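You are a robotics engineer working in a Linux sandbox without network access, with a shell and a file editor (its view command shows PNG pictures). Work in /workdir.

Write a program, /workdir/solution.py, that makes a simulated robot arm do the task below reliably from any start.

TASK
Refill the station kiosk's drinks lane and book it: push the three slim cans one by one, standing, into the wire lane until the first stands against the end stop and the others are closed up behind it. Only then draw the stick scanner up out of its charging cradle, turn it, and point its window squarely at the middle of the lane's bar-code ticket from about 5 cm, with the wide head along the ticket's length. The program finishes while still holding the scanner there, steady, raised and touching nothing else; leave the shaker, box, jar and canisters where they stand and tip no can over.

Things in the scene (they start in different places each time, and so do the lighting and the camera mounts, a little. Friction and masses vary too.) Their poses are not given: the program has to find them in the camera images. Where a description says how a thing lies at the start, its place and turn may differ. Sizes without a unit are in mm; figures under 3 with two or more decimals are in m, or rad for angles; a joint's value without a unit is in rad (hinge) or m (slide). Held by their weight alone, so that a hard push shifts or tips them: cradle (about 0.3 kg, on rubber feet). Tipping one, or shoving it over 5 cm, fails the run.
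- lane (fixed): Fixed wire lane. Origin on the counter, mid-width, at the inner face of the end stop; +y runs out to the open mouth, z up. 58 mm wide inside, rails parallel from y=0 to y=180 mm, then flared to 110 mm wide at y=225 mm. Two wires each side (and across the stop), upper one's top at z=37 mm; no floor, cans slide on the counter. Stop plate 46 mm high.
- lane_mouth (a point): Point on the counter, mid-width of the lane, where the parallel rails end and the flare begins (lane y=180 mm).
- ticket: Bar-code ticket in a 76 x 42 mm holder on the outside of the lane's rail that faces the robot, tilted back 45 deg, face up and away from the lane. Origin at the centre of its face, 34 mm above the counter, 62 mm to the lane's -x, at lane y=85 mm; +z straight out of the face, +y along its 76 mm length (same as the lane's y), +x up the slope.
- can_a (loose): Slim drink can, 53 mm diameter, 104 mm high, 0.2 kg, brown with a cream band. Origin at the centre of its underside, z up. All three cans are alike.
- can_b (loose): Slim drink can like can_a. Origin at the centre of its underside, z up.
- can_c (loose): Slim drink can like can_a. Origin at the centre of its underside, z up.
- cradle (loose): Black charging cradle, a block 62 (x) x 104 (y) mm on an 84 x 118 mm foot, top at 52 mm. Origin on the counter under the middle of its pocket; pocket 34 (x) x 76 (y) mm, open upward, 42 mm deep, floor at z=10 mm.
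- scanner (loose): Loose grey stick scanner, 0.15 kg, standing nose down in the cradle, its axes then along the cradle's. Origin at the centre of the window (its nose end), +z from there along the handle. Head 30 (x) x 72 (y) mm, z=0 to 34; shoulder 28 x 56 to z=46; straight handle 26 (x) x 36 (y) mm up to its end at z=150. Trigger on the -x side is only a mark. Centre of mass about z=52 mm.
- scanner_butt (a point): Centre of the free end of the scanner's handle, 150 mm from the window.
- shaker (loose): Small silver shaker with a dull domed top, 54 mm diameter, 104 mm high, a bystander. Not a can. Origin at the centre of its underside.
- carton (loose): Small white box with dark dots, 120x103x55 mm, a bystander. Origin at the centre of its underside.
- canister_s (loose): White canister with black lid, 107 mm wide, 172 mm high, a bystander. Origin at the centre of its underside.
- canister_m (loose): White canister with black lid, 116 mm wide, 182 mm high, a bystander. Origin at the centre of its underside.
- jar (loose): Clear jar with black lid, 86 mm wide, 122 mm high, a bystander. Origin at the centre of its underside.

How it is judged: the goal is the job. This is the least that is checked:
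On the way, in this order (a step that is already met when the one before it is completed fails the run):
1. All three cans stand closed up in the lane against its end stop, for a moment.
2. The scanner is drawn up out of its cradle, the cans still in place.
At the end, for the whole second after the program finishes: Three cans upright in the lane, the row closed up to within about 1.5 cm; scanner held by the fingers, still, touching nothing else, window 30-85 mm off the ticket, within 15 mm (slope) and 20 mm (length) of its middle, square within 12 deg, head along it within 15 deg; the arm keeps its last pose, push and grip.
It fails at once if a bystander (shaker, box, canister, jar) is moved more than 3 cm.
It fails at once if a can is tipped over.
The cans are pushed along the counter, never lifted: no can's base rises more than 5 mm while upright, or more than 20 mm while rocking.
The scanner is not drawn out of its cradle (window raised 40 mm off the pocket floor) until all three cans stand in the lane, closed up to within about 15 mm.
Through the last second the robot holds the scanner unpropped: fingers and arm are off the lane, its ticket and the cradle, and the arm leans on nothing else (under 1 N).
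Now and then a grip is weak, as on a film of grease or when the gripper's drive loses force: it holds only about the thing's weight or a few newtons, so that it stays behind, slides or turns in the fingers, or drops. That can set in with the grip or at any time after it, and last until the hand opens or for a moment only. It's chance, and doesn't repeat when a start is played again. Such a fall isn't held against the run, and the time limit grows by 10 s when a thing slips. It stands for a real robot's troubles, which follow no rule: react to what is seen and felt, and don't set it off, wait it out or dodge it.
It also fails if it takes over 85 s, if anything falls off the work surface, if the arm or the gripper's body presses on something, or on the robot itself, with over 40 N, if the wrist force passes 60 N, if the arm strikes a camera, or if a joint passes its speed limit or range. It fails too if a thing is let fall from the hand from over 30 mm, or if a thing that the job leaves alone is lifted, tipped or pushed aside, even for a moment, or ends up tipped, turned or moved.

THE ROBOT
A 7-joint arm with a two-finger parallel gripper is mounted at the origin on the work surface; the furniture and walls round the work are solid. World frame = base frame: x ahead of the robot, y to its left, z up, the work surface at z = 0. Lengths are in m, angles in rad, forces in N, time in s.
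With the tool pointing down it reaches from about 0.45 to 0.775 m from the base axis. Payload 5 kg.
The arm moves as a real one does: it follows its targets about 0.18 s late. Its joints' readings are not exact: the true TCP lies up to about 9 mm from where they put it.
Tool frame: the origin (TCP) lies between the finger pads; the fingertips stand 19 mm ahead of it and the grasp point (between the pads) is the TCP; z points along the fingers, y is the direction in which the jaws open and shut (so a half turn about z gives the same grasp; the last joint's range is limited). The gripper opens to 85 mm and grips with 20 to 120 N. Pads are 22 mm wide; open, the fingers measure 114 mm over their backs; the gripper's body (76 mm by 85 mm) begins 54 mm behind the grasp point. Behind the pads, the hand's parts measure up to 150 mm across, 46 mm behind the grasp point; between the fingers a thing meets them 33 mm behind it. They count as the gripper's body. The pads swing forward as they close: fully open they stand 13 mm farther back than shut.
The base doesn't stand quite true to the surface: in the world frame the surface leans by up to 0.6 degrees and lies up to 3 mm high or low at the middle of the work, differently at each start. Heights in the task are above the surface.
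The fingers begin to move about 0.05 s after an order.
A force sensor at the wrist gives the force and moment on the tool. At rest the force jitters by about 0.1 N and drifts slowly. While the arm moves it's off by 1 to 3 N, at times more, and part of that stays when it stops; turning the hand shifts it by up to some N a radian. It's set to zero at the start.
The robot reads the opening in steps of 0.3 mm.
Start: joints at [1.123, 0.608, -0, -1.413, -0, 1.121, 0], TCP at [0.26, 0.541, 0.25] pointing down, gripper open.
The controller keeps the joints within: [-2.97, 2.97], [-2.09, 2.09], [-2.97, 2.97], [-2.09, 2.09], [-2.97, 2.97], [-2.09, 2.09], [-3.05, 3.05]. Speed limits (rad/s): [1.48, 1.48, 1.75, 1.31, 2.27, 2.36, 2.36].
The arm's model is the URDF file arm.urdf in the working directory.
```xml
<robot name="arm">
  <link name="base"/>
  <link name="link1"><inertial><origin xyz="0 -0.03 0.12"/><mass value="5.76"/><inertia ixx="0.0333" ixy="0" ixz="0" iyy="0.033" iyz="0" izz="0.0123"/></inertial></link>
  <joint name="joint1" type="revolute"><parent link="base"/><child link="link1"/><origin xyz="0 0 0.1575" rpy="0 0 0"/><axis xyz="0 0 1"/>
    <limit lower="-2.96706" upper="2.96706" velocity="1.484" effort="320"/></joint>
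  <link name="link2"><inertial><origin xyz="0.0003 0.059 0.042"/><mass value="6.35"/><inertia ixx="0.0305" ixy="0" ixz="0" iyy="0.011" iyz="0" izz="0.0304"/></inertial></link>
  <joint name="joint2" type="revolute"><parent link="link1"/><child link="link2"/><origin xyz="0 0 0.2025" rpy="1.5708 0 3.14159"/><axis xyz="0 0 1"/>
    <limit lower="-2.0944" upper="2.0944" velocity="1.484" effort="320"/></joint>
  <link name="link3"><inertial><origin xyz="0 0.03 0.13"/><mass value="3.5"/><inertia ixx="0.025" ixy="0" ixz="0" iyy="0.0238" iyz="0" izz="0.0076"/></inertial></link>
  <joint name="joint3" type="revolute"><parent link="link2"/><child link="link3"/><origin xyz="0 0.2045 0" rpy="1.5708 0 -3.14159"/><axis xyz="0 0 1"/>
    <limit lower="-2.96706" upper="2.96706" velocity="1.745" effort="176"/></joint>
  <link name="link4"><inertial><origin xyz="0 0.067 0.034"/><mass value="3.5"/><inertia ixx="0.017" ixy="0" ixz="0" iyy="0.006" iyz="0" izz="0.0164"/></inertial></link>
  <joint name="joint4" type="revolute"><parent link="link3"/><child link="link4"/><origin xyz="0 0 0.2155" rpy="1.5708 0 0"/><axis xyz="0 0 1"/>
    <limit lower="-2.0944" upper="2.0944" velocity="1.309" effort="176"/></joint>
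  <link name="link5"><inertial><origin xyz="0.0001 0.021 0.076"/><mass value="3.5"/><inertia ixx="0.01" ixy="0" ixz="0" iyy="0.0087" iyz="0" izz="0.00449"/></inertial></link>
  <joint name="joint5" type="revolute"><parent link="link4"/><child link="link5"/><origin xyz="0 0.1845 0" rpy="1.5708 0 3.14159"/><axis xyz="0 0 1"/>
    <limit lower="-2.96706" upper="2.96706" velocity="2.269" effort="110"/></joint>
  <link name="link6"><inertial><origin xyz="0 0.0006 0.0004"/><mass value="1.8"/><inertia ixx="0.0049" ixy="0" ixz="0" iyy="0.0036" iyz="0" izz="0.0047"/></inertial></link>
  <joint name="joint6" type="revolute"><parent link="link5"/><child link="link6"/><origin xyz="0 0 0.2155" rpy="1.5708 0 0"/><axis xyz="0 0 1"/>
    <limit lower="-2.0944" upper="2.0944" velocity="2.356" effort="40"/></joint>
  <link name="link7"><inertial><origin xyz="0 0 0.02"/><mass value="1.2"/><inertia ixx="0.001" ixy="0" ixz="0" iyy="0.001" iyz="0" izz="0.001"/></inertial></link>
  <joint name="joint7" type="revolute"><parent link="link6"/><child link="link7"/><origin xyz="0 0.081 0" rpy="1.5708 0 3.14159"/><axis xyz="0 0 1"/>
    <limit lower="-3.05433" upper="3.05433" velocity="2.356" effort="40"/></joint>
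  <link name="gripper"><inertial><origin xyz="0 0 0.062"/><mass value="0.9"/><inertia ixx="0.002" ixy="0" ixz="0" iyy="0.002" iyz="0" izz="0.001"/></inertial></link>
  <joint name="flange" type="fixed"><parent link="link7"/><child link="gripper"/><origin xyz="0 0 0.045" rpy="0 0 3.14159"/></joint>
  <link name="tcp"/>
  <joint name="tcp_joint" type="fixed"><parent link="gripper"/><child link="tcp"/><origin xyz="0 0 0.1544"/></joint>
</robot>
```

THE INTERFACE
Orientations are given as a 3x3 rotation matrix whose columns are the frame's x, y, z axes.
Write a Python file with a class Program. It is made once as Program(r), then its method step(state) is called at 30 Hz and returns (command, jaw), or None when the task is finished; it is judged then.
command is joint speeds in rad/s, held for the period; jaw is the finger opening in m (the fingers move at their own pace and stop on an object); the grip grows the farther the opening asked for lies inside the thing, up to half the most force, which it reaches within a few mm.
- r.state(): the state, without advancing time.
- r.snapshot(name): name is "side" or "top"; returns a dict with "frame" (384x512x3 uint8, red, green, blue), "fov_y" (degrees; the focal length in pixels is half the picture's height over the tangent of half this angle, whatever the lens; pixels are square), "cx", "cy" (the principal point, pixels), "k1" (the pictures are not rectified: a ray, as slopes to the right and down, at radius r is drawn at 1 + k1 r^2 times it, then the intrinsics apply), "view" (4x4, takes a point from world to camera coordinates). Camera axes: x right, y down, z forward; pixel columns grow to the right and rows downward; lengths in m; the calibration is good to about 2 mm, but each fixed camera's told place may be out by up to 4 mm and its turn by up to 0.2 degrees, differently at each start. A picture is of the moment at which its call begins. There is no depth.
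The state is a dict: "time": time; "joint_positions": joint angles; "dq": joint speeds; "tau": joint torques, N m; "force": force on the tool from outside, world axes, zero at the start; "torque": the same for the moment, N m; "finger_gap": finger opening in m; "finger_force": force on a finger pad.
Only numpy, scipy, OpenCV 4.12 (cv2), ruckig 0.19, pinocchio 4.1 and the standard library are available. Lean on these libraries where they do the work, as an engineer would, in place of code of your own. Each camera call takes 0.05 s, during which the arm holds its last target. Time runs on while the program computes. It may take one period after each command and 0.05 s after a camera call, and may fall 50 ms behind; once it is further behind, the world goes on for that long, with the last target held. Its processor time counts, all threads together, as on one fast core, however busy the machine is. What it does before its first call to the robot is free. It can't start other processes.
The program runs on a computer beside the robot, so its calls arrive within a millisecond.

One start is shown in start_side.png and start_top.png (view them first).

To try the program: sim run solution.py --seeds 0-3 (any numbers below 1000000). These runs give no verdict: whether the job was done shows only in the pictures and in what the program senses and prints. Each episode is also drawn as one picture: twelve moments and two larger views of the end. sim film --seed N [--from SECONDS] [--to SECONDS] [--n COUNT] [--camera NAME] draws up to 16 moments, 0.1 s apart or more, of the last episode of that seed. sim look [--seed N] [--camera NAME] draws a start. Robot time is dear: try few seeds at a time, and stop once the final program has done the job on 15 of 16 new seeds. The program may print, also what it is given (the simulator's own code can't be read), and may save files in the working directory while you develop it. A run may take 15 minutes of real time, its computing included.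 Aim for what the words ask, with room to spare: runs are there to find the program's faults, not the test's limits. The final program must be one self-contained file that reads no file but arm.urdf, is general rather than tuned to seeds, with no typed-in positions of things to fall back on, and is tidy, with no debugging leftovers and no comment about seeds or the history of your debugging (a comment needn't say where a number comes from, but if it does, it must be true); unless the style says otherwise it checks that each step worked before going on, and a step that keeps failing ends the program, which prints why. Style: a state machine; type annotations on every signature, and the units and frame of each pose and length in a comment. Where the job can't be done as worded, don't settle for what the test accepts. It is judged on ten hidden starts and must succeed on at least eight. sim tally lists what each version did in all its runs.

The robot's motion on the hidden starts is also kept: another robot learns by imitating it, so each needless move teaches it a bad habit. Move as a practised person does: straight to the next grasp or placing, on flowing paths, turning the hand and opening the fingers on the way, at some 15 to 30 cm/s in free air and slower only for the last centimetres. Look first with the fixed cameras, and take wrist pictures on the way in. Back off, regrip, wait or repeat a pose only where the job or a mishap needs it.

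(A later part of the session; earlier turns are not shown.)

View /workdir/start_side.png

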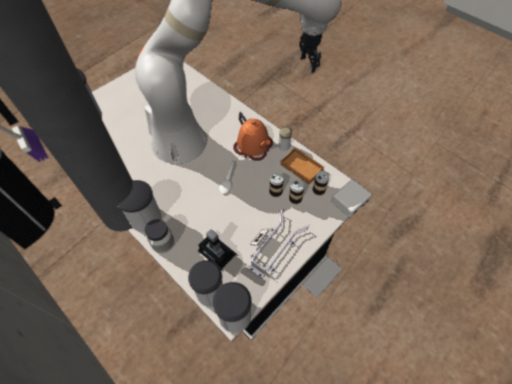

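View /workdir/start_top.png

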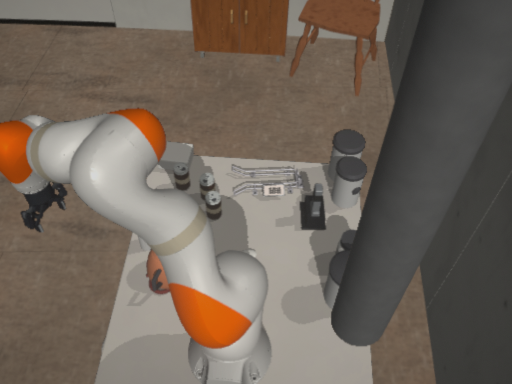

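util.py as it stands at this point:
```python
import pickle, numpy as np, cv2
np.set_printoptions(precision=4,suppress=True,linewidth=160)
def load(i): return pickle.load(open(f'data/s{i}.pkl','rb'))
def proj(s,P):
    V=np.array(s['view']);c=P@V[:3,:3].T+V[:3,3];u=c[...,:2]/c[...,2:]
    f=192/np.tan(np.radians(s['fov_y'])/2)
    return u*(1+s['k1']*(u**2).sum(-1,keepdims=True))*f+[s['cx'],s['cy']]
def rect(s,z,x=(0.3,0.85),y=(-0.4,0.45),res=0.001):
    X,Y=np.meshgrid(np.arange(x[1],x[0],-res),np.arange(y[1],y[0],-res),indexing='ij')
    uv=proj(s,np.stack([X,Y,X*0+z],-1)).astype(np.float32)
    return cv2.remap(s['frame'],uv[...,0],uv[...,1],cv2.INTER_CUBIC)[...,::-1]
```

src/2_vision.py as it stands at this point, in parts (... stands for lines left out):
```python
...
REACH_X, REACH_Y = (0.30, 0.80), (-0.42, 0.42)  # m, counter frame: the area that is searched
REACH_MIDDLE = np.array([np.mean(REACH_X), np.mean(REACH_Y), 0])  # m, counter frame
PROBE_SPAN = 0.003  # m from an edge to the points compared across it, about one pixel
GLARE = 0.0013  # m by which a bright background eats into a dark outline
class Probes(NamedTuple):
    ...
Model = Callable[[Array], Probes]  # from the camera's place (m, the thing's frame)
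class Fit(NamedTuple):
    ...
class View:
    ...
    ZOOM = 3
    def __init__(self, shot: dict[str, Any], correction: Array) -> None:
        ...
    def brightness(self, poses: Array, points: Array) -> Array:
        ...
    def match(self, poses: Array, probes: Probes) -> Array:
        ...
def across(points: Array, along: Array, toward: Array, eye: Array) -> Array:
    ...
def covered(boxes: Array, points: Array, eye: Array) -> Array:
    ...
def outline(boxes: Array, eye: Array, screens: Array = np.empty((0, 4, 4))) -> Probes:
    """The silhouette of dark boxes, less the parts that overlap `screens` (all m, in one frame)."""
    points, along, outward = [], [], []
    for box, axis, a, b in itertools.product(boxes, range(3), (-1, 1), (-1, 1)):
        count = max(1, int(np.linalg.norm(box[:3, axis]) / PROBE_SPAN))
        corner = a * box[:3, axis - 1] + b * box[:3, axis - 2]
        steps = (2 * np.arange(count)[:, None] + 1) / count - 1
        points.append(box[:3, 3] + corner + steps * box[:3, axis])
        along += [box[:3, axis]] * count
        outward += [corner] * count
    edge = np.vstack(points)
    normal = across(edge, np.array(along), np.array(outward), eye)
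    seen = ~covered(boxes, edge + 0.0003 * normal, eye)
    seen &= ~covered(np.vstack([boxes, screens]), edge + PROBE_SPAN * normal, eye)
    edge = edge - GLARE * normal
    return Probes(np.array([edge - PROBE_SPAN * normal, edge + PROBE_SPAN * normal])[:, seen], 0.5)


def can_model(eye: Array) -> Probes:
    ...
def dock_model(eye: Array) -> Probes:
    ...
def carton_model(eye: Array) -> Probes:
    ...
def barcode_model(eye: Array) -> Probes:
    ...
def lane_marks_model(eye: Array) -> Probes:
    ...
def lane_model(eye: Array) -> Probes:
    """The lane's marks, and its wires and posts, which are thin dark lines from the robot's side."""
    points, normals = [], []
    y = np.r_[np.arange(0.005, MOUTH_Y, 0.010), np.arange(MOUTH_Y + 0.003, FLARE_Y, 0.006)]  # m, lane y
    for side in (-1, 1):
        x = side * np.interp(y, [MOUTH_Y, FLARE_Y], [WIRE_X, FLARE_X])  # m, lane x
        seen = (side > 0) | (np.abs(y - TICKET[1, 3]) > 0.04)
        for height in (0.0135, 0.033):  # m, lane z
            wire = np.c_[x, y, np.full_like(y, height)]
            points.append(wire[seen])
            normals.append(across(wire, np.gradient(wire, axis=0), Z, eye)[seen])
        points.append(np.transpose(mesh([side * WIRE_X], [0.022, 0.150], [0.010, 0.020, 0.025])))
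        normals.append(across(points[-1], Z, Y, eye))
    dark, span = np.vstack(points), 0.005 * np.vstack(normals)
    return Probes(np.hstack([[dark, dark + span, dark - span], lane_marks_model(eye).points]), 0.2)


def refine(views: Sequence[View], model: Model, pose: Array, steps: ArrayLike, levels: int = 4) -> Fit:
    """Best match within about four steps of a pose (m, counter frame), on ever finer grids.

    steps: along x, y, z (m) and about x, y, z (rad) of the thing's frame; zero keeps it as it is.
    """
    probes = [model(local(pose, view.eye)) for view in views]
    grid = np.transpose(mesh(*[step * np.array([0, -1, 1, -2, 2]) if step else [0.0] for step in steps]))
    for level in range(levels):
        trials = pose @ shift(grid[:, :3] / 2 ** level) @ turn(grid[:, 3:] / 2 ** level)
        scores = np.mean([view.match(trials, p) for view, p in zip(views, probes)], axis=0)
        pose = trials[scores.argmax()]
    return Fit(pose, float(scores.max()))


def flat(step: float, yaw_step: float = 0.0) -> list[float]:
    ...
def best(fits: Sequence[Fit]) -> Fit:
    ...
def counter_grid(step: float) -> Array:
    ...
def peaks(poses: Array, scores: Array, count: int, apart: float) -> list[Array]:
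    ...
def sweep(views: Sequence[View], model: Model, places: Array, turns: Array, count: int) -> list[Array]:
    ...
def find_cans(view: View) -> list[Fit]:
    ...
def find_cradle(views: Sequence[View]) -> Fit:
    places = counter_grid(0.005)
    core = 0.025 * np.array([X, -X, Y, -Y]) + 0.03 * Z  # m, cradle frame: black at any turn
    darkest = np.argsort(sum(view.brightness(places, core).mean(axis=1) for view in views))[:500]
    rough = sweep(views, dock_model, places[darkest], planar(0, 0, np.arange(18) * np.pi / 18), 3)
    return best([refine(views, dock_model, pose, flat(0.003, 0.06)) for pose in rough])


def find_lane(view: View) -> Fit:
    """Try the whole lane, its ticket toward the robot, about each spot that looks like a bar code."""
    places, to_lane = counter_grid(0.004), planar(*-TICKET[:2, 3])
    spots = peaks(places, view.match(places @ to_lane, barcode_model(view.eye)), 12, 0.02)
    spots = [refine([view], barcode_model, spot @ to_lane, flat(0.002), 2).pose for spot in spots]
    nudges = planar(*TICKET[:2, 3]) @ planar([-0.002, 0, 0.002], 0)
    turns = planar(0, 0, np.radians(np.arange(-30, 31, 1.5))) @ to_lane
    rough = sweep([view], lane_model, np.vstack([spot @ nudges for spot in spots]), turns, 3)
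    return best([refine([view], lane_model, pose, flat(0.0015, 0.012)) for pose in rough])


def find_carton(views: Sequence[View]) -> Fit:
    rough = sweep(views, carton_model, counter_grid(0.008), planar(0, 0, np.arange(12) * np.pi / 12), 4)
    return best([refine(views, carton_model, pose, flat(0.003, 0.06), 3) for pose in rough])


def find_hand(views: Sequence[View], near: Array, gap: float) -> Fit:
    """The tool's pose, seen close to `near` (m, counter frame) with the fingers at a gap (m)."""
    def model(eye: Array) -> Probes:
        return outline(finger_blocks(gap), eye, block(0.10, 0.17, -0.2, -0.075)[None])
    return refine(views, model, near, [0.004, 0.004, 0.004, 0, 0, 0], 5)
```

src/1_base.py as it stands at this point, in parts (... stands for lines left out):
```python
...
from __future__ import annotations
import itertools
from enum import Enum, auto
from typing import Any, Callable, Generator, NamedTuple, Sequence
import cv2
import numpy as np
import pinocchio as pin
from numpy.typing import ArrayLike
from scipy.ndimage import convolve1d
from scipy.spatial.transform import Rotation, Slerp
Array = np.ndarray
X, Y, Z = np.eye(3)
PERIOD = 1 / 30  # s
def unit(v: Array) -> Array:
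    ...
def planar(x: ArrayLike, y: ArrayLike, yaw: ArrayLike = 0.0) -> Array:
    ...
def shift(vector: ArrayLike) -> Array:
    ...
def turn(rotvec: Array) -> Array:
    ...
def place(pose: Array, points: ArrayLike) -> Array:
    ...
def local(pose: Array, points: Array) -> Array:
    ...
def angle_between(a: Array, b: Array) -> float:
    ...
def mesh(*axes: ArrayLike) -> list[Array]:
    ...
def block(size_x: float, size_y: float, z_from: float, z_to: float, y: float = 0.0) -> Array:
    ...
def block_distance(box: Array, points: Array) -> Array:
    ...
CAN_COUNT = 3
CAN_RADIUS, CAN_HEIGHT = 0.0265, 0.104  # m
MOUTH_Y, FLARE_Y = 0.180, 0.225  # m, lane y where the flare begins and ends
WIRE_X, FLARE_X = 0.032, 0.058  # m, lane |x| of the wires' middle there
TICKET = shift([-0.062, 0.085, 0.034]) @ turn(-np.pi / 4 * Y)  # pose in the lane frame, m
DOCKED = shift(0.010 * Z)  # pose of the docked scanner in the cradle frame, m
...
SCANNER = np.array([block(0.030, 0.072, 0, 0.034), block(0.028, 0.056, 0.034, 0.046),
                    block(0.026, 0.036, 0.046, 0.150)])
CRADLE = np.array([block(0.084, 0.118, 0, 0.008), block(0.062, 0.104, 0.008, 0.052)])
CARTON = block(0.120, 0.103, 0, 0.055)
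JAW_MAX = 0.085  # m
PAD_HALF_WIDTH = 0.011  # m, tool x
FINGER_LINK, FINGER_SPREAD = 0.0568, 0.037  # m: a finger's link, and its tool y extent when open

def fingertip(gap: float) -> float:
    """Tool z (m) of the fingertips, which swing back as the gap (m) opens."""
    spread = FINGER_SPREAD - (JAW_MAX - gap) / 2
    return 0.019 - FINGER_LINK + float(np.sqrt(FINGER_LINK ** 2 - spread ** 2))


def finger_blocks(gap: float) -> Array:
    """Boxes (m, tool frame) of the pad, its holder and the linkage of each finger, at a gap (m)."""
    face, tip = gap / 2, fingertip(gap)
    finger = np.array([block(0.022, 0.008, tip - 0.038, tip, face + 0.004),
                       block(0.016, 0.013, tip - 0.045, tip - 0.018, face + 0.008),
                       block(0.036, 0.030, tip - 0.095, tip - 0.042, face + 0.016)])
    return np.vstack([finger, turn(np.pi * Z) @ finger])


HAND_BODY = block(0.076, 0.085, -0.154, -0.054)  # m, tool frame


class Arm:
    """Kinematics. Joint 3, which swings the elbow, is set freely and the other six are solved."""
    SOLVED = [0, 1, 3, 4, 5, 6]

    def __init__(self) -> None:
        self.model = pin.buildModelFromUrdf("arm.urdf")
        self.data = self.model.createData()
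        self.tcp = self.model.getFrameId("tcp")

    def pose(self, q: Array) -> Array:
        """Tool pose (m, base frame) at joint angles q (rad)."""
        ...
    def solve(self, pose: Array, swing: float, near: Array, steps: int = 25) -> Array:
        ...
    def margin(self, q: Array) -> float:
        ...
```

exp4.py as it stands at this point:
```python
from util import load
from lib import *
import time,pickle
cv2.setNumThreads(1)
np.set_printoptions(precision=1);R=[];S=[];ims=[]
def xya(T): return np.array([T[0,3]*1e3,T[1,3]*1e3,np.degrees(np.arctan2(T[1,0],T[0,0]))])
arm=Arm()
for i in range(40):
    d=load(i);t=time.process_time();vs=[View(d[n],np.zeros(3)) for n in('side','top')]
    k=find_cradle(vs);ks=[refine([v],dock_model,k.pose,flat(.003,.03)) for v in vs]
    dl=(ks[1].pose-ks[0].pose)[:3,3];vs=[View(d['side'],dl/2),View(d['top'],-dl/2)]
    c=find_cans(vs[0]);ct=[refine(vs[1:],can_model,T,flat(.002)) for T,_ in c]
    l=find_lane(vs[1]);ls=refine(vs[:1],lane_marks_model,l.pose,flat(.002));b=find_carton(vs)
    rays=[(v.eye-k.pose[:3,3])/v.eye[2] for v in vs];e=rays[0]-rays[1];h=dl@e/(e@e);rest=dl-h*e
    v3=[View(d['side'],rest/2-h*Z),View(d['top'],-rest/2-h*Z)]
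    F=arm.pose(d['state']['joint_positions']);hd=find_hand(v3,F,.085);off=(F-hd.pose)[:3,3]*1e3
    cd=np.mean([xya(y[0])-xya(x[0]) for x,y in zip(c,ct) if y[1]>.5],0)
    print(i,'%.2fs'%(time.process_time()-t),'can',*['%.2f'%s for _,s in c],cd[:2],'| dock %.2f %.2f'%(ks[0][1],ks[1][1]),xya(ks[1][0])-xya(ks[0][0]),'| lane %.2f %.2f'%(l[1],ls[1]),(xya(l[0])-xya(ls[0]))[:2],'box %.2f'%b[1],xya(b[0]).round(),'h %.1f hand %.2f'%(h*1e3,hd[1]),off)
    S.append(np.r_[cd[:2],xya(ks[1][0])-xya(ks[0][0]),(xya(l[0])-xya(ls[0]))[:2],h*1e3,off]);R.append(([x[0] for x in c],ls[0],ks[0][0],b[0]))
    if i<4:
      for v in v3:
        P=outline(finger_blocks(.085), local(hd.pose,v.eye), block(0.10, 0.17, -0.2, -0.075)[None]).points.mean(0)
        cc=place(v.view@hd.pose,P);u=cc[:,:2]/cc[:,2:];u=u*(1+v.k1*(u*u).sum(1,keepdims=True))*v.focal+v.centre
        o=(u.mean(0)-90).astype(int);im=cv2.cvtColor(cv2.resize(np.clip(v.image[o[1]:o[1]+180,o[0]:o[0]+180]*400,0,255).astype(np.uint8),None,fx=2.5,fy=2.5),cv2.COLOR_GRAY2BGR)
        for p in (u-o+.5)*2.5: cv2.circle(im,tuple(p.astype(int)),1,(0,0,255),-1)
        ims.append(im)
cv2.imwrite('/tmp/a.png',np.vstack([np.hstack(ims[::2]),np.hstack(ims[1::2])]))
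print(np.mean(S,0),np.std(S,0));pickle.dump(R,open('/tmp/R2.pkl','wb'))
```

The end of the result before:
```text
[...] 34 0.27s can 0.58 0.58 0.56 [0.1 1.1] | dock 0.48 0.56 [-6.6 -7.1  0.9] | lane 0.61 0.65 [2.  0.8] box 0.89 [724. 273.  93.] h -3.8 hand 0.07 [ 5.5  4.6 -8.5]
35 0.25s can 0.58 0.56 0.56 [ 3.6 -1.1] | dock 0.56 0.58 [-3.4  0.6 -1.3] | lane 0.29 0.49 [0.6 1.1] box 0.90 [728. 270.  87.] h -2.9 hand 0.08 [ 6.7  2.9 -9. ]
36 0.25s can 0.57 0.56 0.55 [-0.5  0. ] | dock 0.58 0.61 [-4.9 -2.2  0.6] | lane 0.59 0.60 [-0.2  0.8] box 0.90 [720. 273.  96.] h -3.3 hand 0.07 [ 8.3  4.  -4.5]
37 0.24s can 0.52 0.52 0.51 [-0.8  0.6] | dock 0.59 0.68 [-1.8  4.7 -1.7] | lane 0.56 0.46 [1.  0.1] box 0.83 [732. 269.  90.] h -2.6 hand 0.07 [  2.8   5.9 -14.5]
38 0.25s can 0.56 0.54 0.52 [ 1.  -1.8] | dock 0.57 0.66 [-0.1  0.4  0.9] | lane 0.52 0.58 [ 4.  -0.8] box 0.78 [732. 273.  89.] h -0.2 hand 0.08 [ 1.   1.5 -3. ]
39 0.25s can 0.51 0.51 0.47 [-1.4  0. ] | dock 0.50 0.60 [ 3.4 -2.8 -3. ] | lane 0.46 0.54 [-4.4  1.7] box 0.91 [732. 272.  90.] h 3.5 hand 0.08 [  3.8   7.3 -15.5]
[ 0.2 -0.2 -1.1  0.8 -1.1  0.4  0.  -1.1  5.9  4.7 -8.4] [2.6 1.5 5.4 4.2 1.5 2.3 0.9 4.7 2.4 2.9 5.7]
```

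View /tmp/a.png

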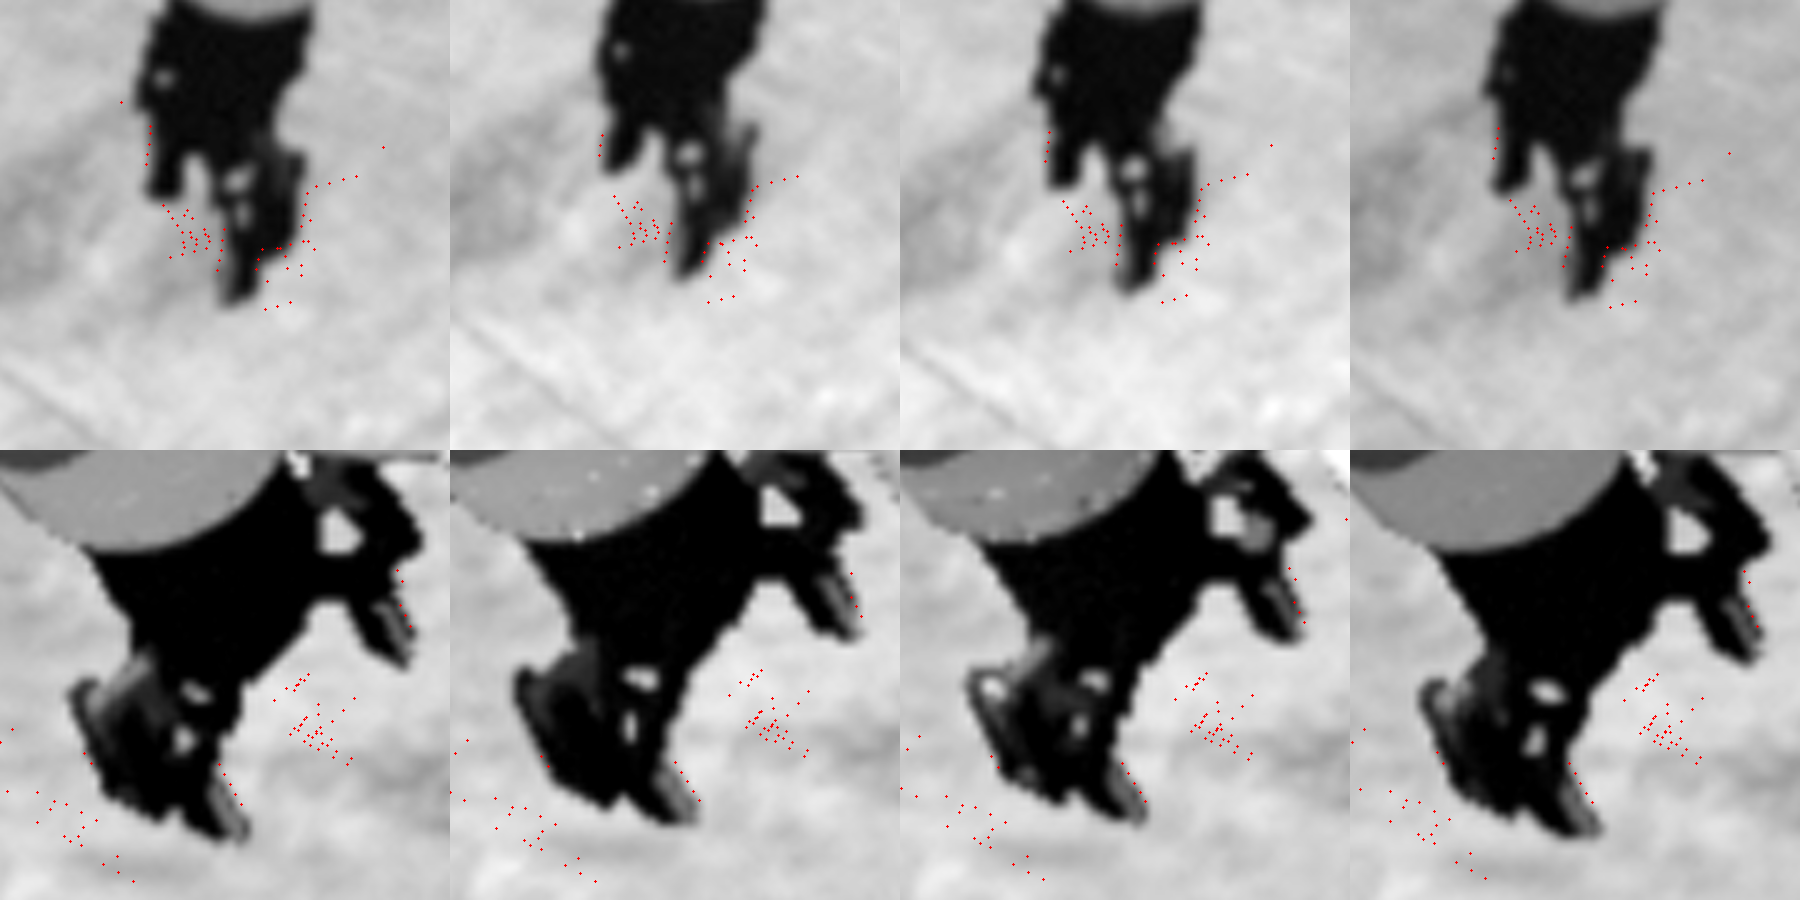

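```bash
cd /workdir; sed -i 's/corner = a \* box\[:3, axis - 1\] + b \* box\[:3, axis - 2\]/corner = a * box[:3, (axis + 1) % 3] + b * box[:3, (axis + 2) % 3]/' src/2_vision.py; cat src/1_base.py src/2_vision.py > lib.py; python exp4.py | cut -c1-9,28-; python -c "
from util import *
cv2.imwrite('/tmp/b.png',np.vstack([np.hstack([rect(load(i)[n],0.0,x=(0.48,0.78),y=(-0.32,0.04),res=0.00075) for i in (20,29,26,35)]) for n in ('side','top')]))"
```

View /tmp/a.png

View /tmp/b.png

```text
0 0.47s c[ 1.7 -2.3] | dock 0.65 0.73 [ 6.  -5.  -1.9] | lane 0.43 0.40 [ 1.  -0.4] box 0.84 [730. 269.  88.] h 6.2 hand 0.40 [4.4 6.2 2.8]
1 0.26s c[-3.2  0.2] | dock 0.58 0.65 [-6.1  7.1 -1.7] | lane 0.59 0.63 [-1.7 -0.7] box 0.79 [723. 276.  88.] h -6.8 hand 0.39 [ 4.4 -2.4  0.7]
2 0.25s c[ 3.4 -0.5] | dock 0.65 0.68 [-1.9 -2.6 -2.1] | lane 0.46 0.52 [1.3 0.4] box 0.77 [735. 278.  86.] h -0.9 hand 0.42 [ 2.3  2.5 -2.8]
3 0.25s c[-0.9  0.4] | dock 0.75 0.74 [-5.7 -0.3 -1.5] | lane 0.40 0.61 [0.5 0.5] box 0.90 [729. 268.  91.] h -4.7 hand 0.40 [3.3 1.2 0.5]
4 0.25s c[-2.1 -0.6] | dock 0.68 0.79 [-4.1 -0.8 -1.9] | lane 0.58 0.55 [-2.6 -0.4] box 0.86 [723. 268.  87.] h -3.2 hand 0.36 [ 9.   4.8 -2.3]
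5 0.25s c[ 2.4 -2.2] | dock 0.73 0.78 [-5.3 -0.3 -1.1] | lane 0.46 0.50 [-2.  -0.6] box 0.87 [728. 274.  88.] h -4.2 hand 0.39 [ 7.2  5.1 -5.8]
6 0.25s c[-1.6  1.6] | dock 0.76 0.73 [ 1.2 -4.  -1.5] | lane 0.61 0.77 [-1.2  1.3] box 0.88 [726. 275.  90.] h 2.0 hand 0.36 [ 2.1 -1.3  6.3]
7 0.25s c[-0.   0.4] | dock 0.75 0.73 [ 6.3  1.1 -0.9] | lane 0.45 0.63 [1.5 0.1] box 0.93 [728. 278.  91.] h 4.8 hand 0.39 [6.  3.2 4.7]
8 0.24s c[-3.8  0.2] | dock 0.71 0.80 [-0.3  2.6 -1.7] | lane 0.32 0.64 [-2.9  1.8] box 0.86 [728. 269.  92.] h -0.8 hand 0.38 [4.5 4.8 2. ]
9 0.25s c[-2.2  0.4] | dock 0.73 0.76 [ 7.9 -1.8 -1.7] | lane 0.56 0.69 [-3.3  0.3] box 0.88 [725. 275.  96.] h 6.8 hand 0.38 [4.6 7.8 1.3]
10 0.25s  [-0.9 -0.6] | dock 0.65 0.76 [ 2.7 -5.  -0.4] | lane 0.33 0.53 [-2.7  0.5] box 0.73 [676. -57.  80.] h 3.4 hand 0.37 [ 6.1 -1.2 -0.3]
11 0.25s  [-2. -1.] | dock 0.62 0.75 [-11.4   1.1  -1.9] | lane 0.61 0.50 [-2.1 -0.5] box 0.58 [720. 274.  97.] h -9.6 hand 0.40 [ 9.2  1.2 -4.3]
12 0.25s  [0.1 0.6] | dock 0.74 0.78 [ 4.8 -0.9 -2.8] | lane 0.61 0.56 [ 1.  -0.3] box 0.91 [728. 273.  90.] h 4.1 hand 0.41 [6.7 5.4 1.7]
13 0.25s  [-0.8 -0.8] | dock 0.66 0.73 [ 7.9 -1.6 -1.3] | lane 0.43 0.50 [-1.3 -0.9] box 0.72 [728. 272.  89.] h 6.8 hand 0.40 [5.5 5.7 2.8]
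14 0.27s  [-1.6  1.8] | dock 0.74 0.77 [-2.5  9.6 -2.4] | lane 0.33 0.56 [-1.   0.1] box 0.92 [726. 276.  92.] h -4.1 hand 0.37 [ 7.7 -0.7  1.5]
15 0.26s  [ 1.8 -0.5] | dock 0.68 0.62 [-4.9  2.2  0.2] | lane 0.57 0.65 [0.3 0.7] box 0.93 [725. 275.  91.] h -4.4 hand 0.35 [ 6.  -0.1 -2.7]
16 0.26s  [-3.2  0.5] | dock 0.76 0.77 [ 0.7 -0.5 -1.9] | lane 0.62 0.75 [-1.2  0. ] box 0.86 [724. 273.  98.] h 0.7 hand 0.38 [5.3 4.7 6.7]
17 0.25s  [ 3.1 -0.1] | dock 0.75 0.71 [-3.1  5.6 -2.1] | lane 0.67 0.70 [ 0.2 -0. ] box 0.78 [723. 271.  88.] h -4.0 hand 0.41 [7.9 3.7 1.7]
18 0.26s  [ 0.1 -4.9] | dock 0.76 0.77 [ 1.4  2.  -1.9] | lane 0.31 0.62 [-0.9 -0.9] box 0.89 [726. 277.  87.] h 0.7 hand 0.42 [ 7.1  1.  -2.3]
19 0.25s  [ 0.6 -0.8] | dock 0.66 0.74 [-4.3  8.5 -0.6] | lane 0.30 0.52 [ 0.4 -0.6] box 0.88 [731. 278.  87.] h -5.6 hand 0.40 [ 5.  -0.5 -2.2]
20 0.25s  [-4.4  2.1] | dock 0.56 0.54 [-0.6 -0.6 -1.7] | lane 0.05 0.35 [-0.5  2.7] box 0.68 [ 452. -228.   72.] h -0.3 hand 0.39 [ 4.6 -1.4  3.8]
21 0.25s  [0.  2.4] | dock 0.74 0.67 [11.3  3.3 -2.4] | lane 0.60 0.42 [2.4 1. ] box 0.84 [729. 278.  91.] h 8.5 hand 0.37 [4.4 4.  4.5]
22 0.25s  [-0.6 -0.3] | dock 0.59 0.72 [ 2.7 -3.2 -0.9] | lane 0.32 0.56 [-1.5  0.4] box 0.85 [726. 268.  88.] h 3.0 hand 0.36 [ 6.6  7.4 -0.8]
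23 0.25s  [-1.  0.] | dock 0.68 0.74 [ 9.  -4.6 -1.1] | lane 0.34 0.66 [-0.6 -1.2] box 0.72 [731. 268.  -8.] h 8.4 hand 0.39 [6.2 8.9 4. ]
24 0.25s  [1.4 2. ] | dock 0.61 0.47 [-6.8 12.5 -3.2] | lane 0.61 0.64 [-1.   1.5] box 0.93 [724. 277.  93.] h -8.5 hand 0.39 [ 7.5 -1.1  0.8]
25 0.27s  [-3. -1.] | dock 0.60 0.59 [-3.9 -4.  -1.5] | lane 0.57 0.55 [-3.5  0.9] box 0.72 [722. 273.  88.] h -2.1 hand 0.40 [ 8.1 -2.2  1.5]
26 0.27s  [-0.9  0.4] | dock 0.76 0.77 [-7.8  3.3  0. ] | lane 0.35 0.34 [-2.   0.6] box 0.94 [725. 269.  89.] h -7.2 hand 0.39 [ 6.5  0.8 -1.7]
27 0.26s  [-1.5 -0.8] | dock 0.71 0.74 [ 5.  -3.6 -1.1] | lane 0.57 0.65 [0. 0.] box 0.90 [728. 278.  93.] h 4.9 hand 0.40 [ 3.7 -0.4  7. ]
28 0.26s  [-1.1  1.5] | dock 0.75 0.74 [ 3.9  2.7 -1.9] | lane 0.50 0.81 [0.9 1.1] box 0.89 [728. 279.  82.] h 2.6 hand 0.40 [ 5.7 -2.5  7.5]
29 0.26s  [-7.  1.] | dock 0.74 0.77 [-1.9  1.5 -0.6] | lane 0.23 0.17 [-4.2  1.2] box 0.79 [719. 279.  95.] h -1.9 hand 0.40 [ 8.2 -4.2  2. ]
30 0.26s  [-4.2  0. ] | dock 0.69 0.63 [-7.3 -2.  -1.5] | lane 0.40 0.64 [-1.3  0.2] box 0.74 [728. 266.   3.] h -5.4 hand 0.39 [ 7.9 -3.2 -0.5]
31 0.25s  [ 3.7 -0.1] | dock 0.72 0.60 [10.7  4.6 -1.5] | lane 0.59 0.72 [ 3. -0.] box 0.90 [728. 275.  93.] h 7.5 hand 0.43 [4.6 7.8 2.5]
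32 0.25s  [-1.4 -1.1] | dock 0.73 0.70 [ 4.2  2.9 -2.1] | lane 0.38 0.45 [-1.  -0.4] box 0.87 [731. 283.  89.] h 2.7 hand 0.35 [ 4.7 -1.7  3.5]
33 0.25s  [-4.   1.5] | dock 0.59 0.63 [ 3.6 -1.5 -2.6] | lane 0.52 0.46 [-3.1  2. ] box 0.83 [725. 274.  95.] h 3.3 hand 0.32 [4.4 1.7 2.7]
34 0.25s  [-2.7  1.3] | dock 0.59 0.62 [-3.8 -7.6  0. ] | lane 0.61 0.65 [-1.   1.2] box 0.89 [724. 272.  93.] h -1.3 hand 0.37 [5.8 2.2 1.3]
35 0.25s  [ 1.8 -0.6] | dock 0.57 0.67 [-1.6  0.  -1.5] | lane 0.29 0.49 [-1.2  1.6] box 0.91 [728. 270.  88.] h -1.3 hand 0.42 [5.9 1.3 0.7]
36 0.25s  [-4.2  0.5] | dock 0.75 0.75 [-0.9 -2.9 -0.2] | lane 0.59 0.60 [-4.2  1.6] box 0.88 [720. 273.  98.] h -0.0 hand 0.38 [8.6 2.3 4. ]
37 0.26s  [-2.8  1.1] | dock 0.74 0.79 [ 0.   4.1 -1.3] | lane 0.56 0.46 [-0.8  0.5] box 0.83 [732. 270.  91.] h -1.0 hand 0.34 [1.3 2.7 2. ]
38 0.25s  [-2.8 -0.5] | dock 0.73 0.75 [ 3.7 -1.   0. ] | lane 0.53 0.57 [0.2 0.5] box 0.79 [731. 275.  91.] h 3.3 hand 0.42 [ 1.1 -0.5  5. ]
39 0.26s  [ 2.1 -0.6] | dock 0.60 0.77 [ 0.1 -2.  -2.1] | lane 0.46 0.54 [-0.9  1. ] box 0.89 [733. 271.  89.] h 0.6 hand 0.37 [4.4 2.9 3.3]
[-1.   0.0.9  0.4  0.1  5.6  1.9  1.6] [2.4 1.3 5.4 4.2 0.8 1.7 0.9 4.7 2.  3.3 3. ]
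```

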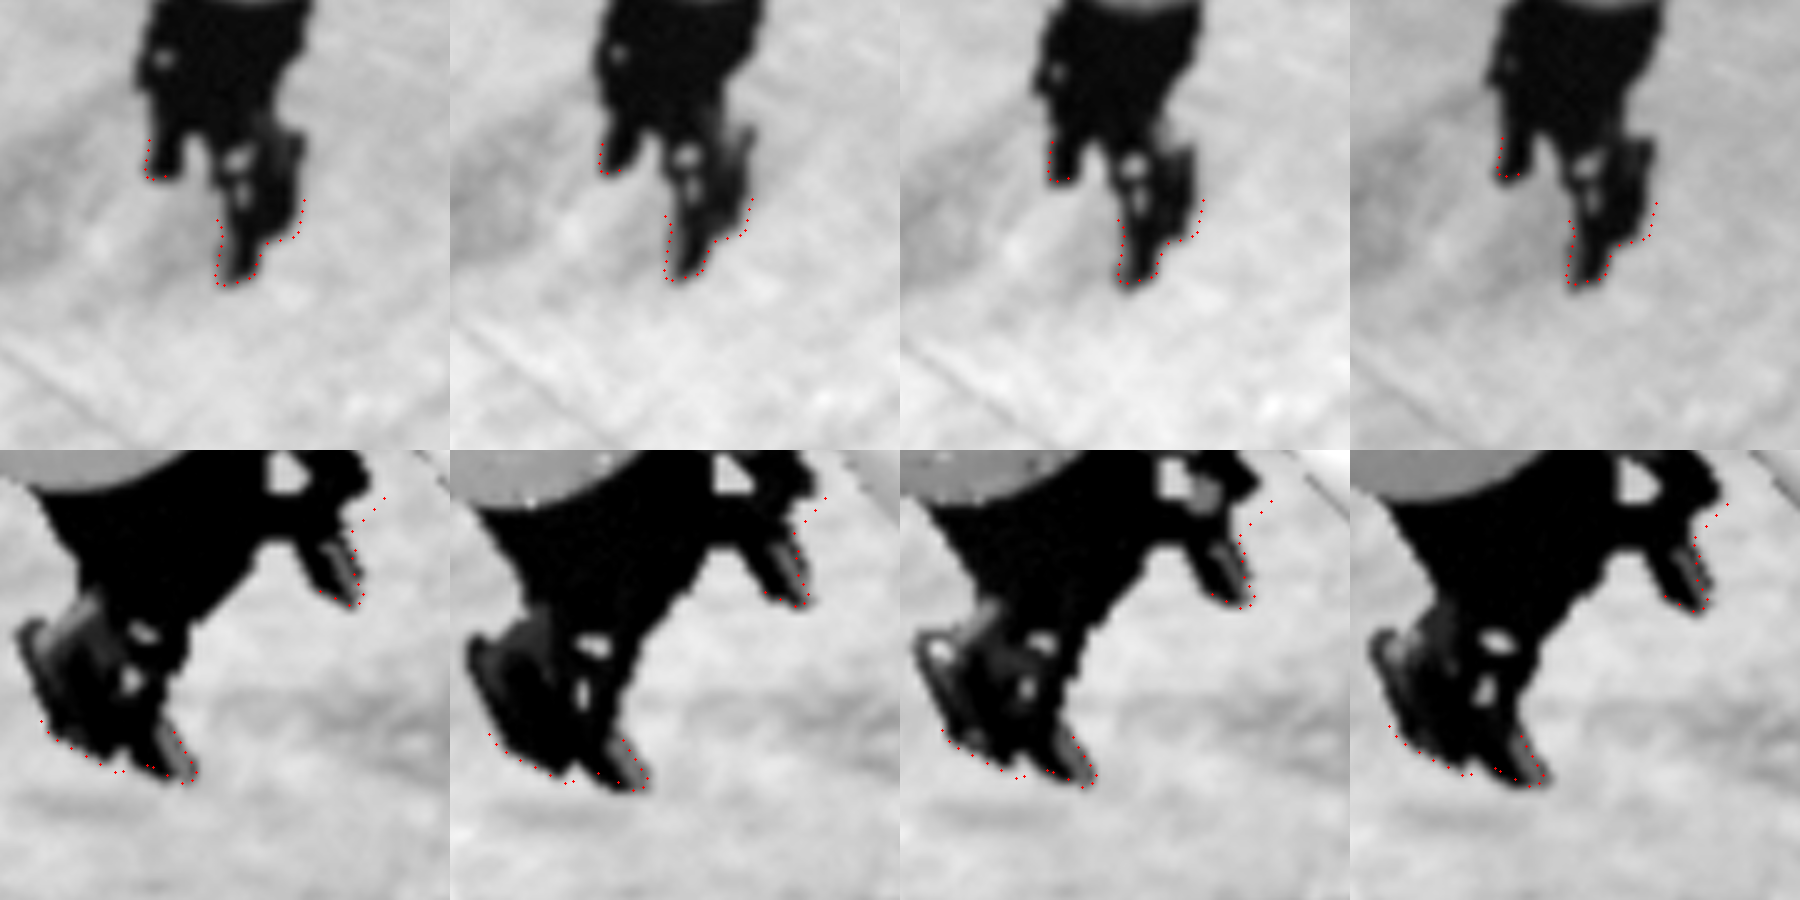

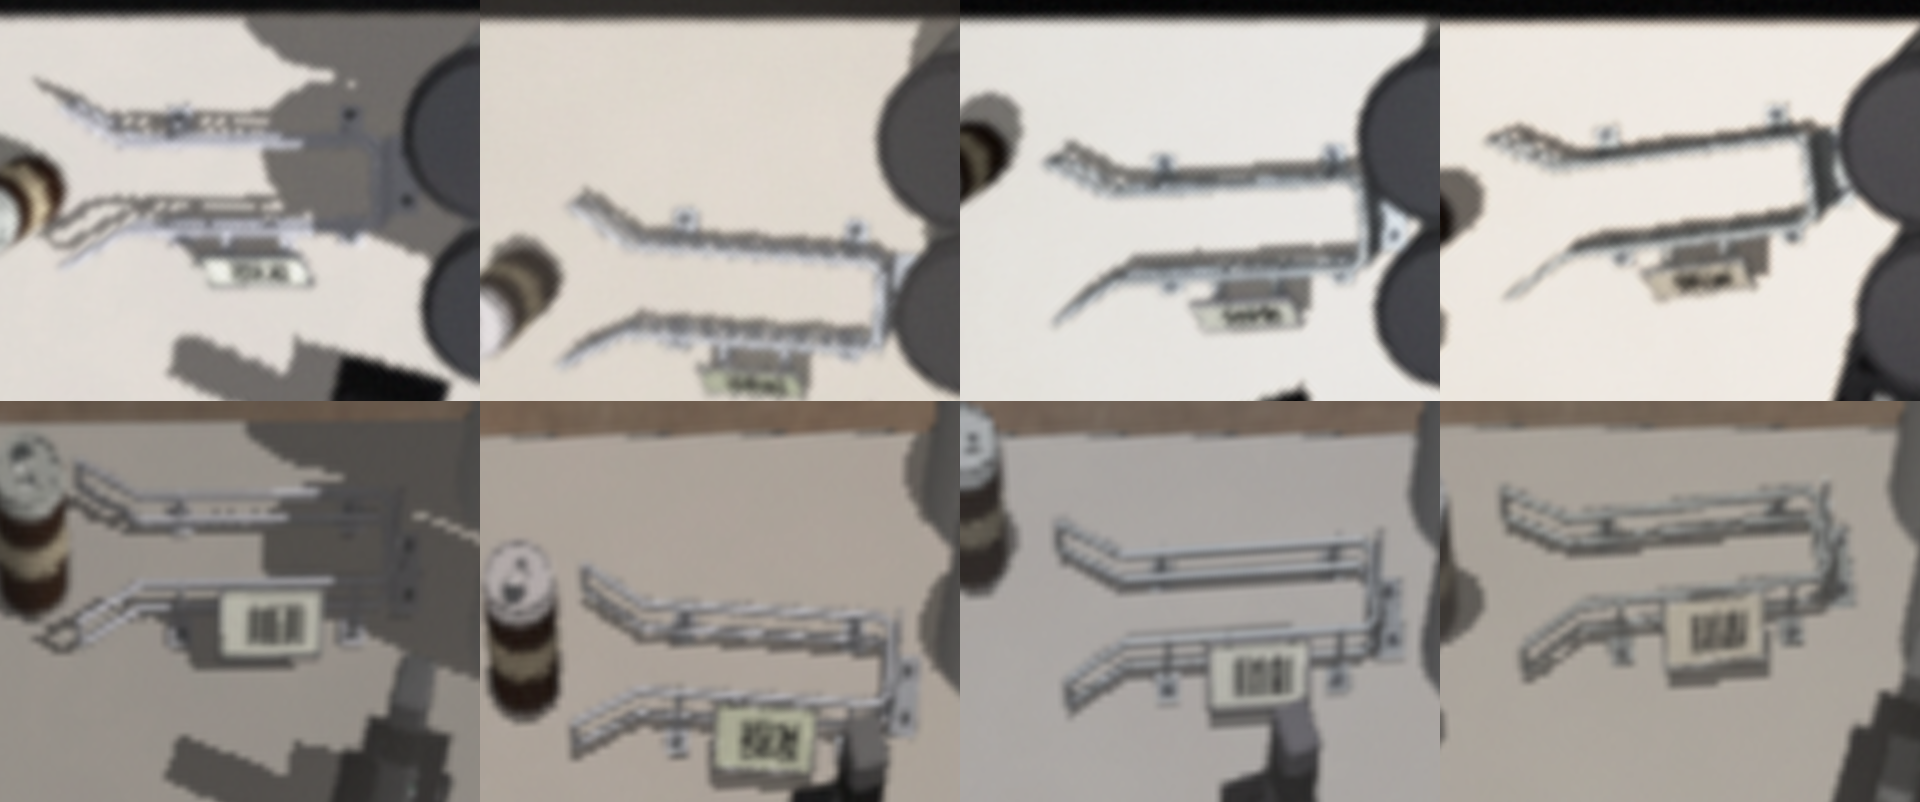

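```bash
cd /workdir; cat > ed.py <<'E'
def sub(f,a,b):
    s=open(f).read();assert s.count(a)==1,(s.count(a),a);open(f,'w').write(s.replace(a,b))
def between(f,a,b,new):
    s=open(f).read();i=s.index(a);j=s.index(b,i+1) if b else len(s);open(f,'w').write(s[:i]+new+s[j:])
E
python - <<'E'
from ed import *
f='src/2_vision.py'
sub(f,'''    """The lane's marks, and its wires and posts, which are thin dark lines from the robot's side."""
    points, normals = [], []
''','''    """The lane's marks and, from the ticket's side, its wires, which are darker below than on top."""
    marks = lane_marks_model(eye)
    if eye[0] > 0:
        return marks
    points, normals = [], []
''')
between(f,"        points.append(np.transpose(mesh([side * WIRE_X]","def refine",'''    dark = np.vstack(points)
    light = dark + 0.004 * np.vstack(normals)
    return Probes(np.hstack([[dark, light, light], marks.points]), marks.contrast)


''')
between(f,"def find_lane","def find_hand",'''def find_lane(side: View, top: View) -> Fit:
    """Try the whole lane, its ticket toward the robot, about each spot that looks like a bar code."""
    places, to_lane = counter_grid(0.003), planar(*-TICKET[:2, 3])
    scores = np.hstack([top.match(part @ to_lane, barcode_model(top.eye))
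                        for part in np.array_split(places, 2)])
    nudges = planar(*mesh([-0.003, 0, 0.003], [-0.003, 0, 0.003]))
    spots = np.vstack([spot @ nudges for spot in peaks(places, scores, 12, 0.02)])
    turns = planar(0, 0, np.radians(np.arange(-30, 31, 1.5))) @ to_lane
    rough = sweep([side, top], lane_model, spots, turns, 3)
    return best([refine([side, top], lane_model, pose, flat(0.0015, 0.012)) for pose in rough])


def find_carton(views: Sequence[View], lane: Array) -> Fit:
    """The carton, sought out beyond the lane (pose: m, counter frame), where cans could meet it."""
    places = counter_grid(0.008)
    places = places[local(lane, places[:, :3, 3])[:, 1] > FLARE_Y + CARTON[1, 1]]
    rough = sweep(views, carton_model, places, planar(0, 0, np.arange(12) * np.pi / 12), 4)
    return best([refine(views, carton_model, pose @ planar(0, 0, yaw), flat(0.003, 0.06), 3)
                 for pose in rough for yaw in (0, np.pi / 2)])


''')
f='src/1_base.py'
between(f,"def finger_blocks","HAND_BODY",'''def finger_blocks(gap: float) -> Array:
    """Boxes (m, tool frame) of the pad and the links of each finger, at a gap (m)."""
    def link(start: Array, end: Array, width: float) -> Array:
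        run = end - start
        return (shift(start) @ turn(np.arctan2(-run[1], run[2]) * X)
                @ block(width, 0.012, -0.005, np.linalg.norm(run) + 0.005))

    tip = np.array([0, gap / 2, fingertip(gap)])
    inner_pin, outer_pin = tip + [0, 0.007, -0.045], tip + [0, 0.025, -0.052]
    finger = np.array([shift(tip) @ block(0.022, 0.008, -0.038, 0, 0.004),
                       link(inner_pin, tip + [0, 0.008, -0.024], 0.016),
                       link(inner_pin, outer_pin, 0.027),
                       link(inner_pin, np.array([0, 0.013, -0.082]), 0.037),
                       link(outer_pin, tip + [0, 0.021, -0.093], 0.022)])
    return np.vstack([finger, turn(np.pi * Z) @ finger])


''')
f='exp4.py'
sub(f,"find_lane(vs[1])","find_lane(*vs)");sub(f,"find_carton(vs)","find_carton(vs,l.pose)")
sub(f,"(xya(l[0])-xya(ls[0]))[:2],'box","(xya(l[0])-xya(ls[0]))[:2],xya(l[0]).round(),np.array([xya(refine([v],lane_model,l.pose,flat(.001,.012)).pose)[2] for v in vs])-xya(l[0])[2],'box")
E
cat src/1_base.py src/2_vision.py > lib.py; python exp4.py | sed 's/can.*| lane/lane/'
```

```text
0 0.46s lane 0.48 0.40 [ 0.5 -0.1] [ 615. -227.   -8.] [0.4 0. ] box 0.84 [730. 269.  88.] h 6.2 hand 0.45 [4.  5.5 4.5]
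1 0.25s lane 0.65 0.64 [-0.2 -0.3] [ 575. -204.    7.] [ 0.2 -0.3] box 0.79 [723. 276.  88.] h -6.8 hand 0.44 [ 4.1 -2.5  3.5]
2 0.24s lane 0.52 0.51 [0.8 0.2] [ 641. -239.   -7.] [ 0.4 -0.1] box 0.77 [735. 278.  86.] h -0.9 hand 0.48 [ 1.5  2.  -0.3]
3 0.24s lane 0.62 0.61 [0.5 0.3] [ 570. -195.    1.] [ 0.3 -0.3] box 0.90 [729. 268.  91.] h -4.7 hand 0.45 [2.9 2.5 4.2]
4 0.24s lane 0.62 0.56 [-0.8 -0.4] [ 625. -266.   -7.] [ 0.4 -0.4] box 0.86 [723. 268.  87.] h -3.2 hand 0.41 [8.6 4.7 1.2]
5 0.24s lane 0.59 0.53 [-0.3 -0.2] [ 656. -242.   -3.] [ 0.5 -0.5] box 0.87 [728. 274.  88.] h -4.2 hand 0.42 [ 6.7  5.9 -2.5]
6 0.24s lane 0.70 0.77 [-0.2  0.5] [ 667. -174.   -2.] [-0.1 -0.1] box 0.88 [726. 275.  90.] h 2.0 hand 0.40 [ 2.3 -2.2  9. ]
7 0.24s lane 0.59 0.65 [ 1.  -0.1] [ 678. -184.   -5.] [ 0.5 -0.3] box 0.93 [728. 278.  91.] h 4.8 hand 0.45 [5.2 2.2 6.2]
8 0.24s lane 0.57 0.64 [-0.6  0.7] [ 607. -198.    5.] [ 0.  -0.3] box 0.86 [728. 269.  92.] h -0.8 hand 0.41 [4.  4.2 4. ]
9 0.25s lane 0.64 0.70 [-0.5 -0. ] [ 609. -245.    5.] [ 0.2 -0.6] box 0.88 [725. 275.  96.] h 6.8 hand 0.44 [4.2 7.7 3.3]
10 0.23s lane 0.51 0.59 [-0.7  0.6] [ 679. -178.   -5.] [ 0.2 -0.6] box 0.67 [730. 278.  90.] h 3.4 hand 0.42 [ 5.7 -1.4  2.2]
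11 0.24s lane 0.56 0.50 [-0.6 -0.4] [ 628. -247.   -7.] [ 0.2 -0.3] box 0.58 [720. 274.  97.] h -9.6 hand 0.46 [ 8.4  0.1 -1.8]
12 0.24s lane 0.64 0.56 [ 0.5 -0.3] [ 567. -190.   -5.] [ 0.3 -0.1] box 0.91 [728. 273.  90.] h 4.1 hand 0.46 [6.  4.9 3.7]
13 0.24s lane 0.59 0.50 [-0.  -0.2] [ 655. -245.   -4.] [ 0.2 -0.1] box 0.72 [728. 272.  89.] h 6.8 hand 0.43 [5.1 5.3 5.3]
14 0.24s lane 0.56 0.58 [-0.2 -0. ] [ 682. -201.    6.] [-0.3  0.2] box 0.92 [726. 276.  92.] h -4.1 hand 0.41 [ 6.7 -2.1  3.5]
15 0.23s lane 0.67 0.65 [0.6 0.4] [ 625. -166.   -7.] [ 0.3 -0.3] box 0.93 [725. 275.  91.] h -4.4 hand 0.38 [ 5.6 -1.  -0.7]
16 0.28s lane 0.74 0.75 [-0.2  0. ] [ 658. -229.   -2.] [ 0.1 -0.1] box 0.86 [724. 273.  98.] h 0.7 hand 0.43 [4.7 4.1 8.2]
17 0.24s lane 0.71 0.71 [ 0.2 -0. ] [ 632. -209.   -2.] [ 0.6 -0.3] box 0.84 [730. 271. 177.] h -4.0 hand 0.47 [7.4 3.4 3.2]
18 0.24s lane 0.61 0.62 [-0.  -0.2] [ 644. -191.   -7.] [ 0.3 -0.3] box 0.89 [726. 277.  87.] h 0.7 hand 0.45 [6.6 1.  0.7]
19 0.24s lane 0.55 0.54 [ 0.5 -0.3] [ 593. -191.   -7.] [ 0.4 -0.4] box 0.88 [731. 278.  87.] h -5.6 hand 0.44 [ 4.  -1.4  0.5]
20 0.24s lane 0.32 0.35 [-0.5  0.2] [ 649. -246.    1.] [-0.3  0.2] box 0.55 [367. 278. 167.] h -0.3 hand 0.45 [ 4.2 -1.2  7.3]
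21 0.24s lane 0.45 0.40 [1.8 0. ] [ 591. -238.   -7.] [0.7 0.2] box 0.84 [729. 278.  91.] h 8.5 hand 0.41 [4.2 3.5 5.2]
22 0.24s lane 0.59 0.56 [-0.2 -0. ] [ 658. -226.    2.] [ 0.  -0.3] box 0.85 [726. 268.  88.] h 3.0 hand 0.41 [5.9 6.  1.5]
23 0.24s lane 0.57 0.67 [-0.3 -0.5] [ 640. -218.   -6.] [-0.1  0.1] box 0.73 [726. 272.  94.] h 8.4 hand 0.44 [5.5 7.4 5.7]
24 0.24s lane 0.68 0.68 [-0.3  1. ] [ 578. -229.    0.] [ 0.4 -0.3] box 0.93 [724. 277.  93.] h -8.5 hand 0.42 [ 6.7 -2.1  2.5]
25 0.25s lane 0.55 0.55 [-1.  0.] [ 656. -256.   -2.] [-0.3 -0.3] box 0.72 [722. 273.  88.] h -2.1 hand 0.43 [ 7.3 -1.6  5. ]
26 0.25s lane 0.46 0.36 [-1.3  0.2] [ 617. -264.    3.] [-0.2  0.3] box 0.94 [725. 269.  89.] h -7.2 hand 0.44 [ 5.8 -0.  -0.7]
27 0.24s lane 0.67 0.66 [ 0.2 -0. ] [ 601. -231.   -3.] [ 0.3 -0.3] box 0.90 [728. 278.  93.] h 4.9 hand 0.45 [3.8 0.4 9.5]
28 0.24s lane 0.68 0.82 [0.6 0.7] [ 681. -226.   -7.] [-0.1  0.2] box 0.89 [728. 278.  82.] h 2.6 hand 0.46 [ 5.  -3.5  9. ]
29 0.25s lane 0.38 0.28 [-0.5  0.5] [ 559. -260.   -4.] [-0.2  0.5] box 0.79 [719. 279.  95.] h -1.9 hand 0.41 [ 8.  -4.1  4.7]
30 0.24s lane 0.59 0.66 [-0.7 -0. ] [ 605. -228.    2.] [-0.3  0. ] box 0.74 [728. 266.   3.] h -5.4 hand 0.43 [ 7.5 -2.8  2.7]
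31 0.24s lane 0.56 0.71 [ 1.7 -0.3] [ 637. -232.   -1.] [ 0.9 -0.2] box 0.90 [727. 274.  92.] h 7.5 hand 0.47 [3.6 6.9 4.3]
32 0.24s lane 0.53 0.46 [0. 0.] [ 590. -213.   -3.] [ 0.3 -0.4] box 0.87 [731. 283.  89.] h 2.7 hand 0.40 [ 4.3 -2.1  4.2]
33 0.24s lane 0.48 0.47 [-0.7  1. ] [ 625. -206.   -4.] [-0.1 -0.3] box 0.83 [725. 274.  95.] h 3.3 hand 0.36 [4.8 3.5 5.2]
34 0.24s lane 0.66 0.65 [-0.3  0.2] [ 657. -223.    2.] [ 0.1 -0.3] box 0.89 [724. 272.  93.] h -1.3 hand 0.40 [5.9 1.3 3.8]
35 0.25s lane 0.51 0.48 [0.2 0.5] [ 652. -240.    7.] [ 0.2 -0.6] box 0.91 [728. 270.  88.] h -1.3 hand 0.46 [5.4 0.8 3.2]
36 0.27s lane 0.55 0.60 [-1.   0.5] [ 633. -230.   -1.] [-0.1 -0.4] box 0.88 [720. 273.  98.] h -0.0 hand 0.40 [8.1 1.9 6.7]
37 0.25s lane 0.57 0.46 [0. 0.] [ 633. -246.    3.] [ 0.  -0.3] box 0.83 [732. 270.  91.] h -1.0 hand 0.40 [0.6 1.9 4. ]
38 0.25s lane 0.61 0.59 [0.2 0.3] [ 663. -222.    2.] [0. 0.] box 0.79 [731. 275.  91.] h 3.3 hand 0.46 [ 0.6 -1.1  6.5]
39 0.25s lane 0.59 0.54 [0.  0.2] [ 661. -233.   -3.] [ 0.3 -0.2] box 0.89 [733. 271.  89.] h 0.6 hand 0.41 [4.1 2.2 5.3]
[-1.   0.   0.2  0.5 -1.5 -0.   0.1  0.1  5.1  1.5  3.8] [2.4 1.3 5.4 4.2 0.8 0.7 0.4 4.7 1.9 3.2 2.8]
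```

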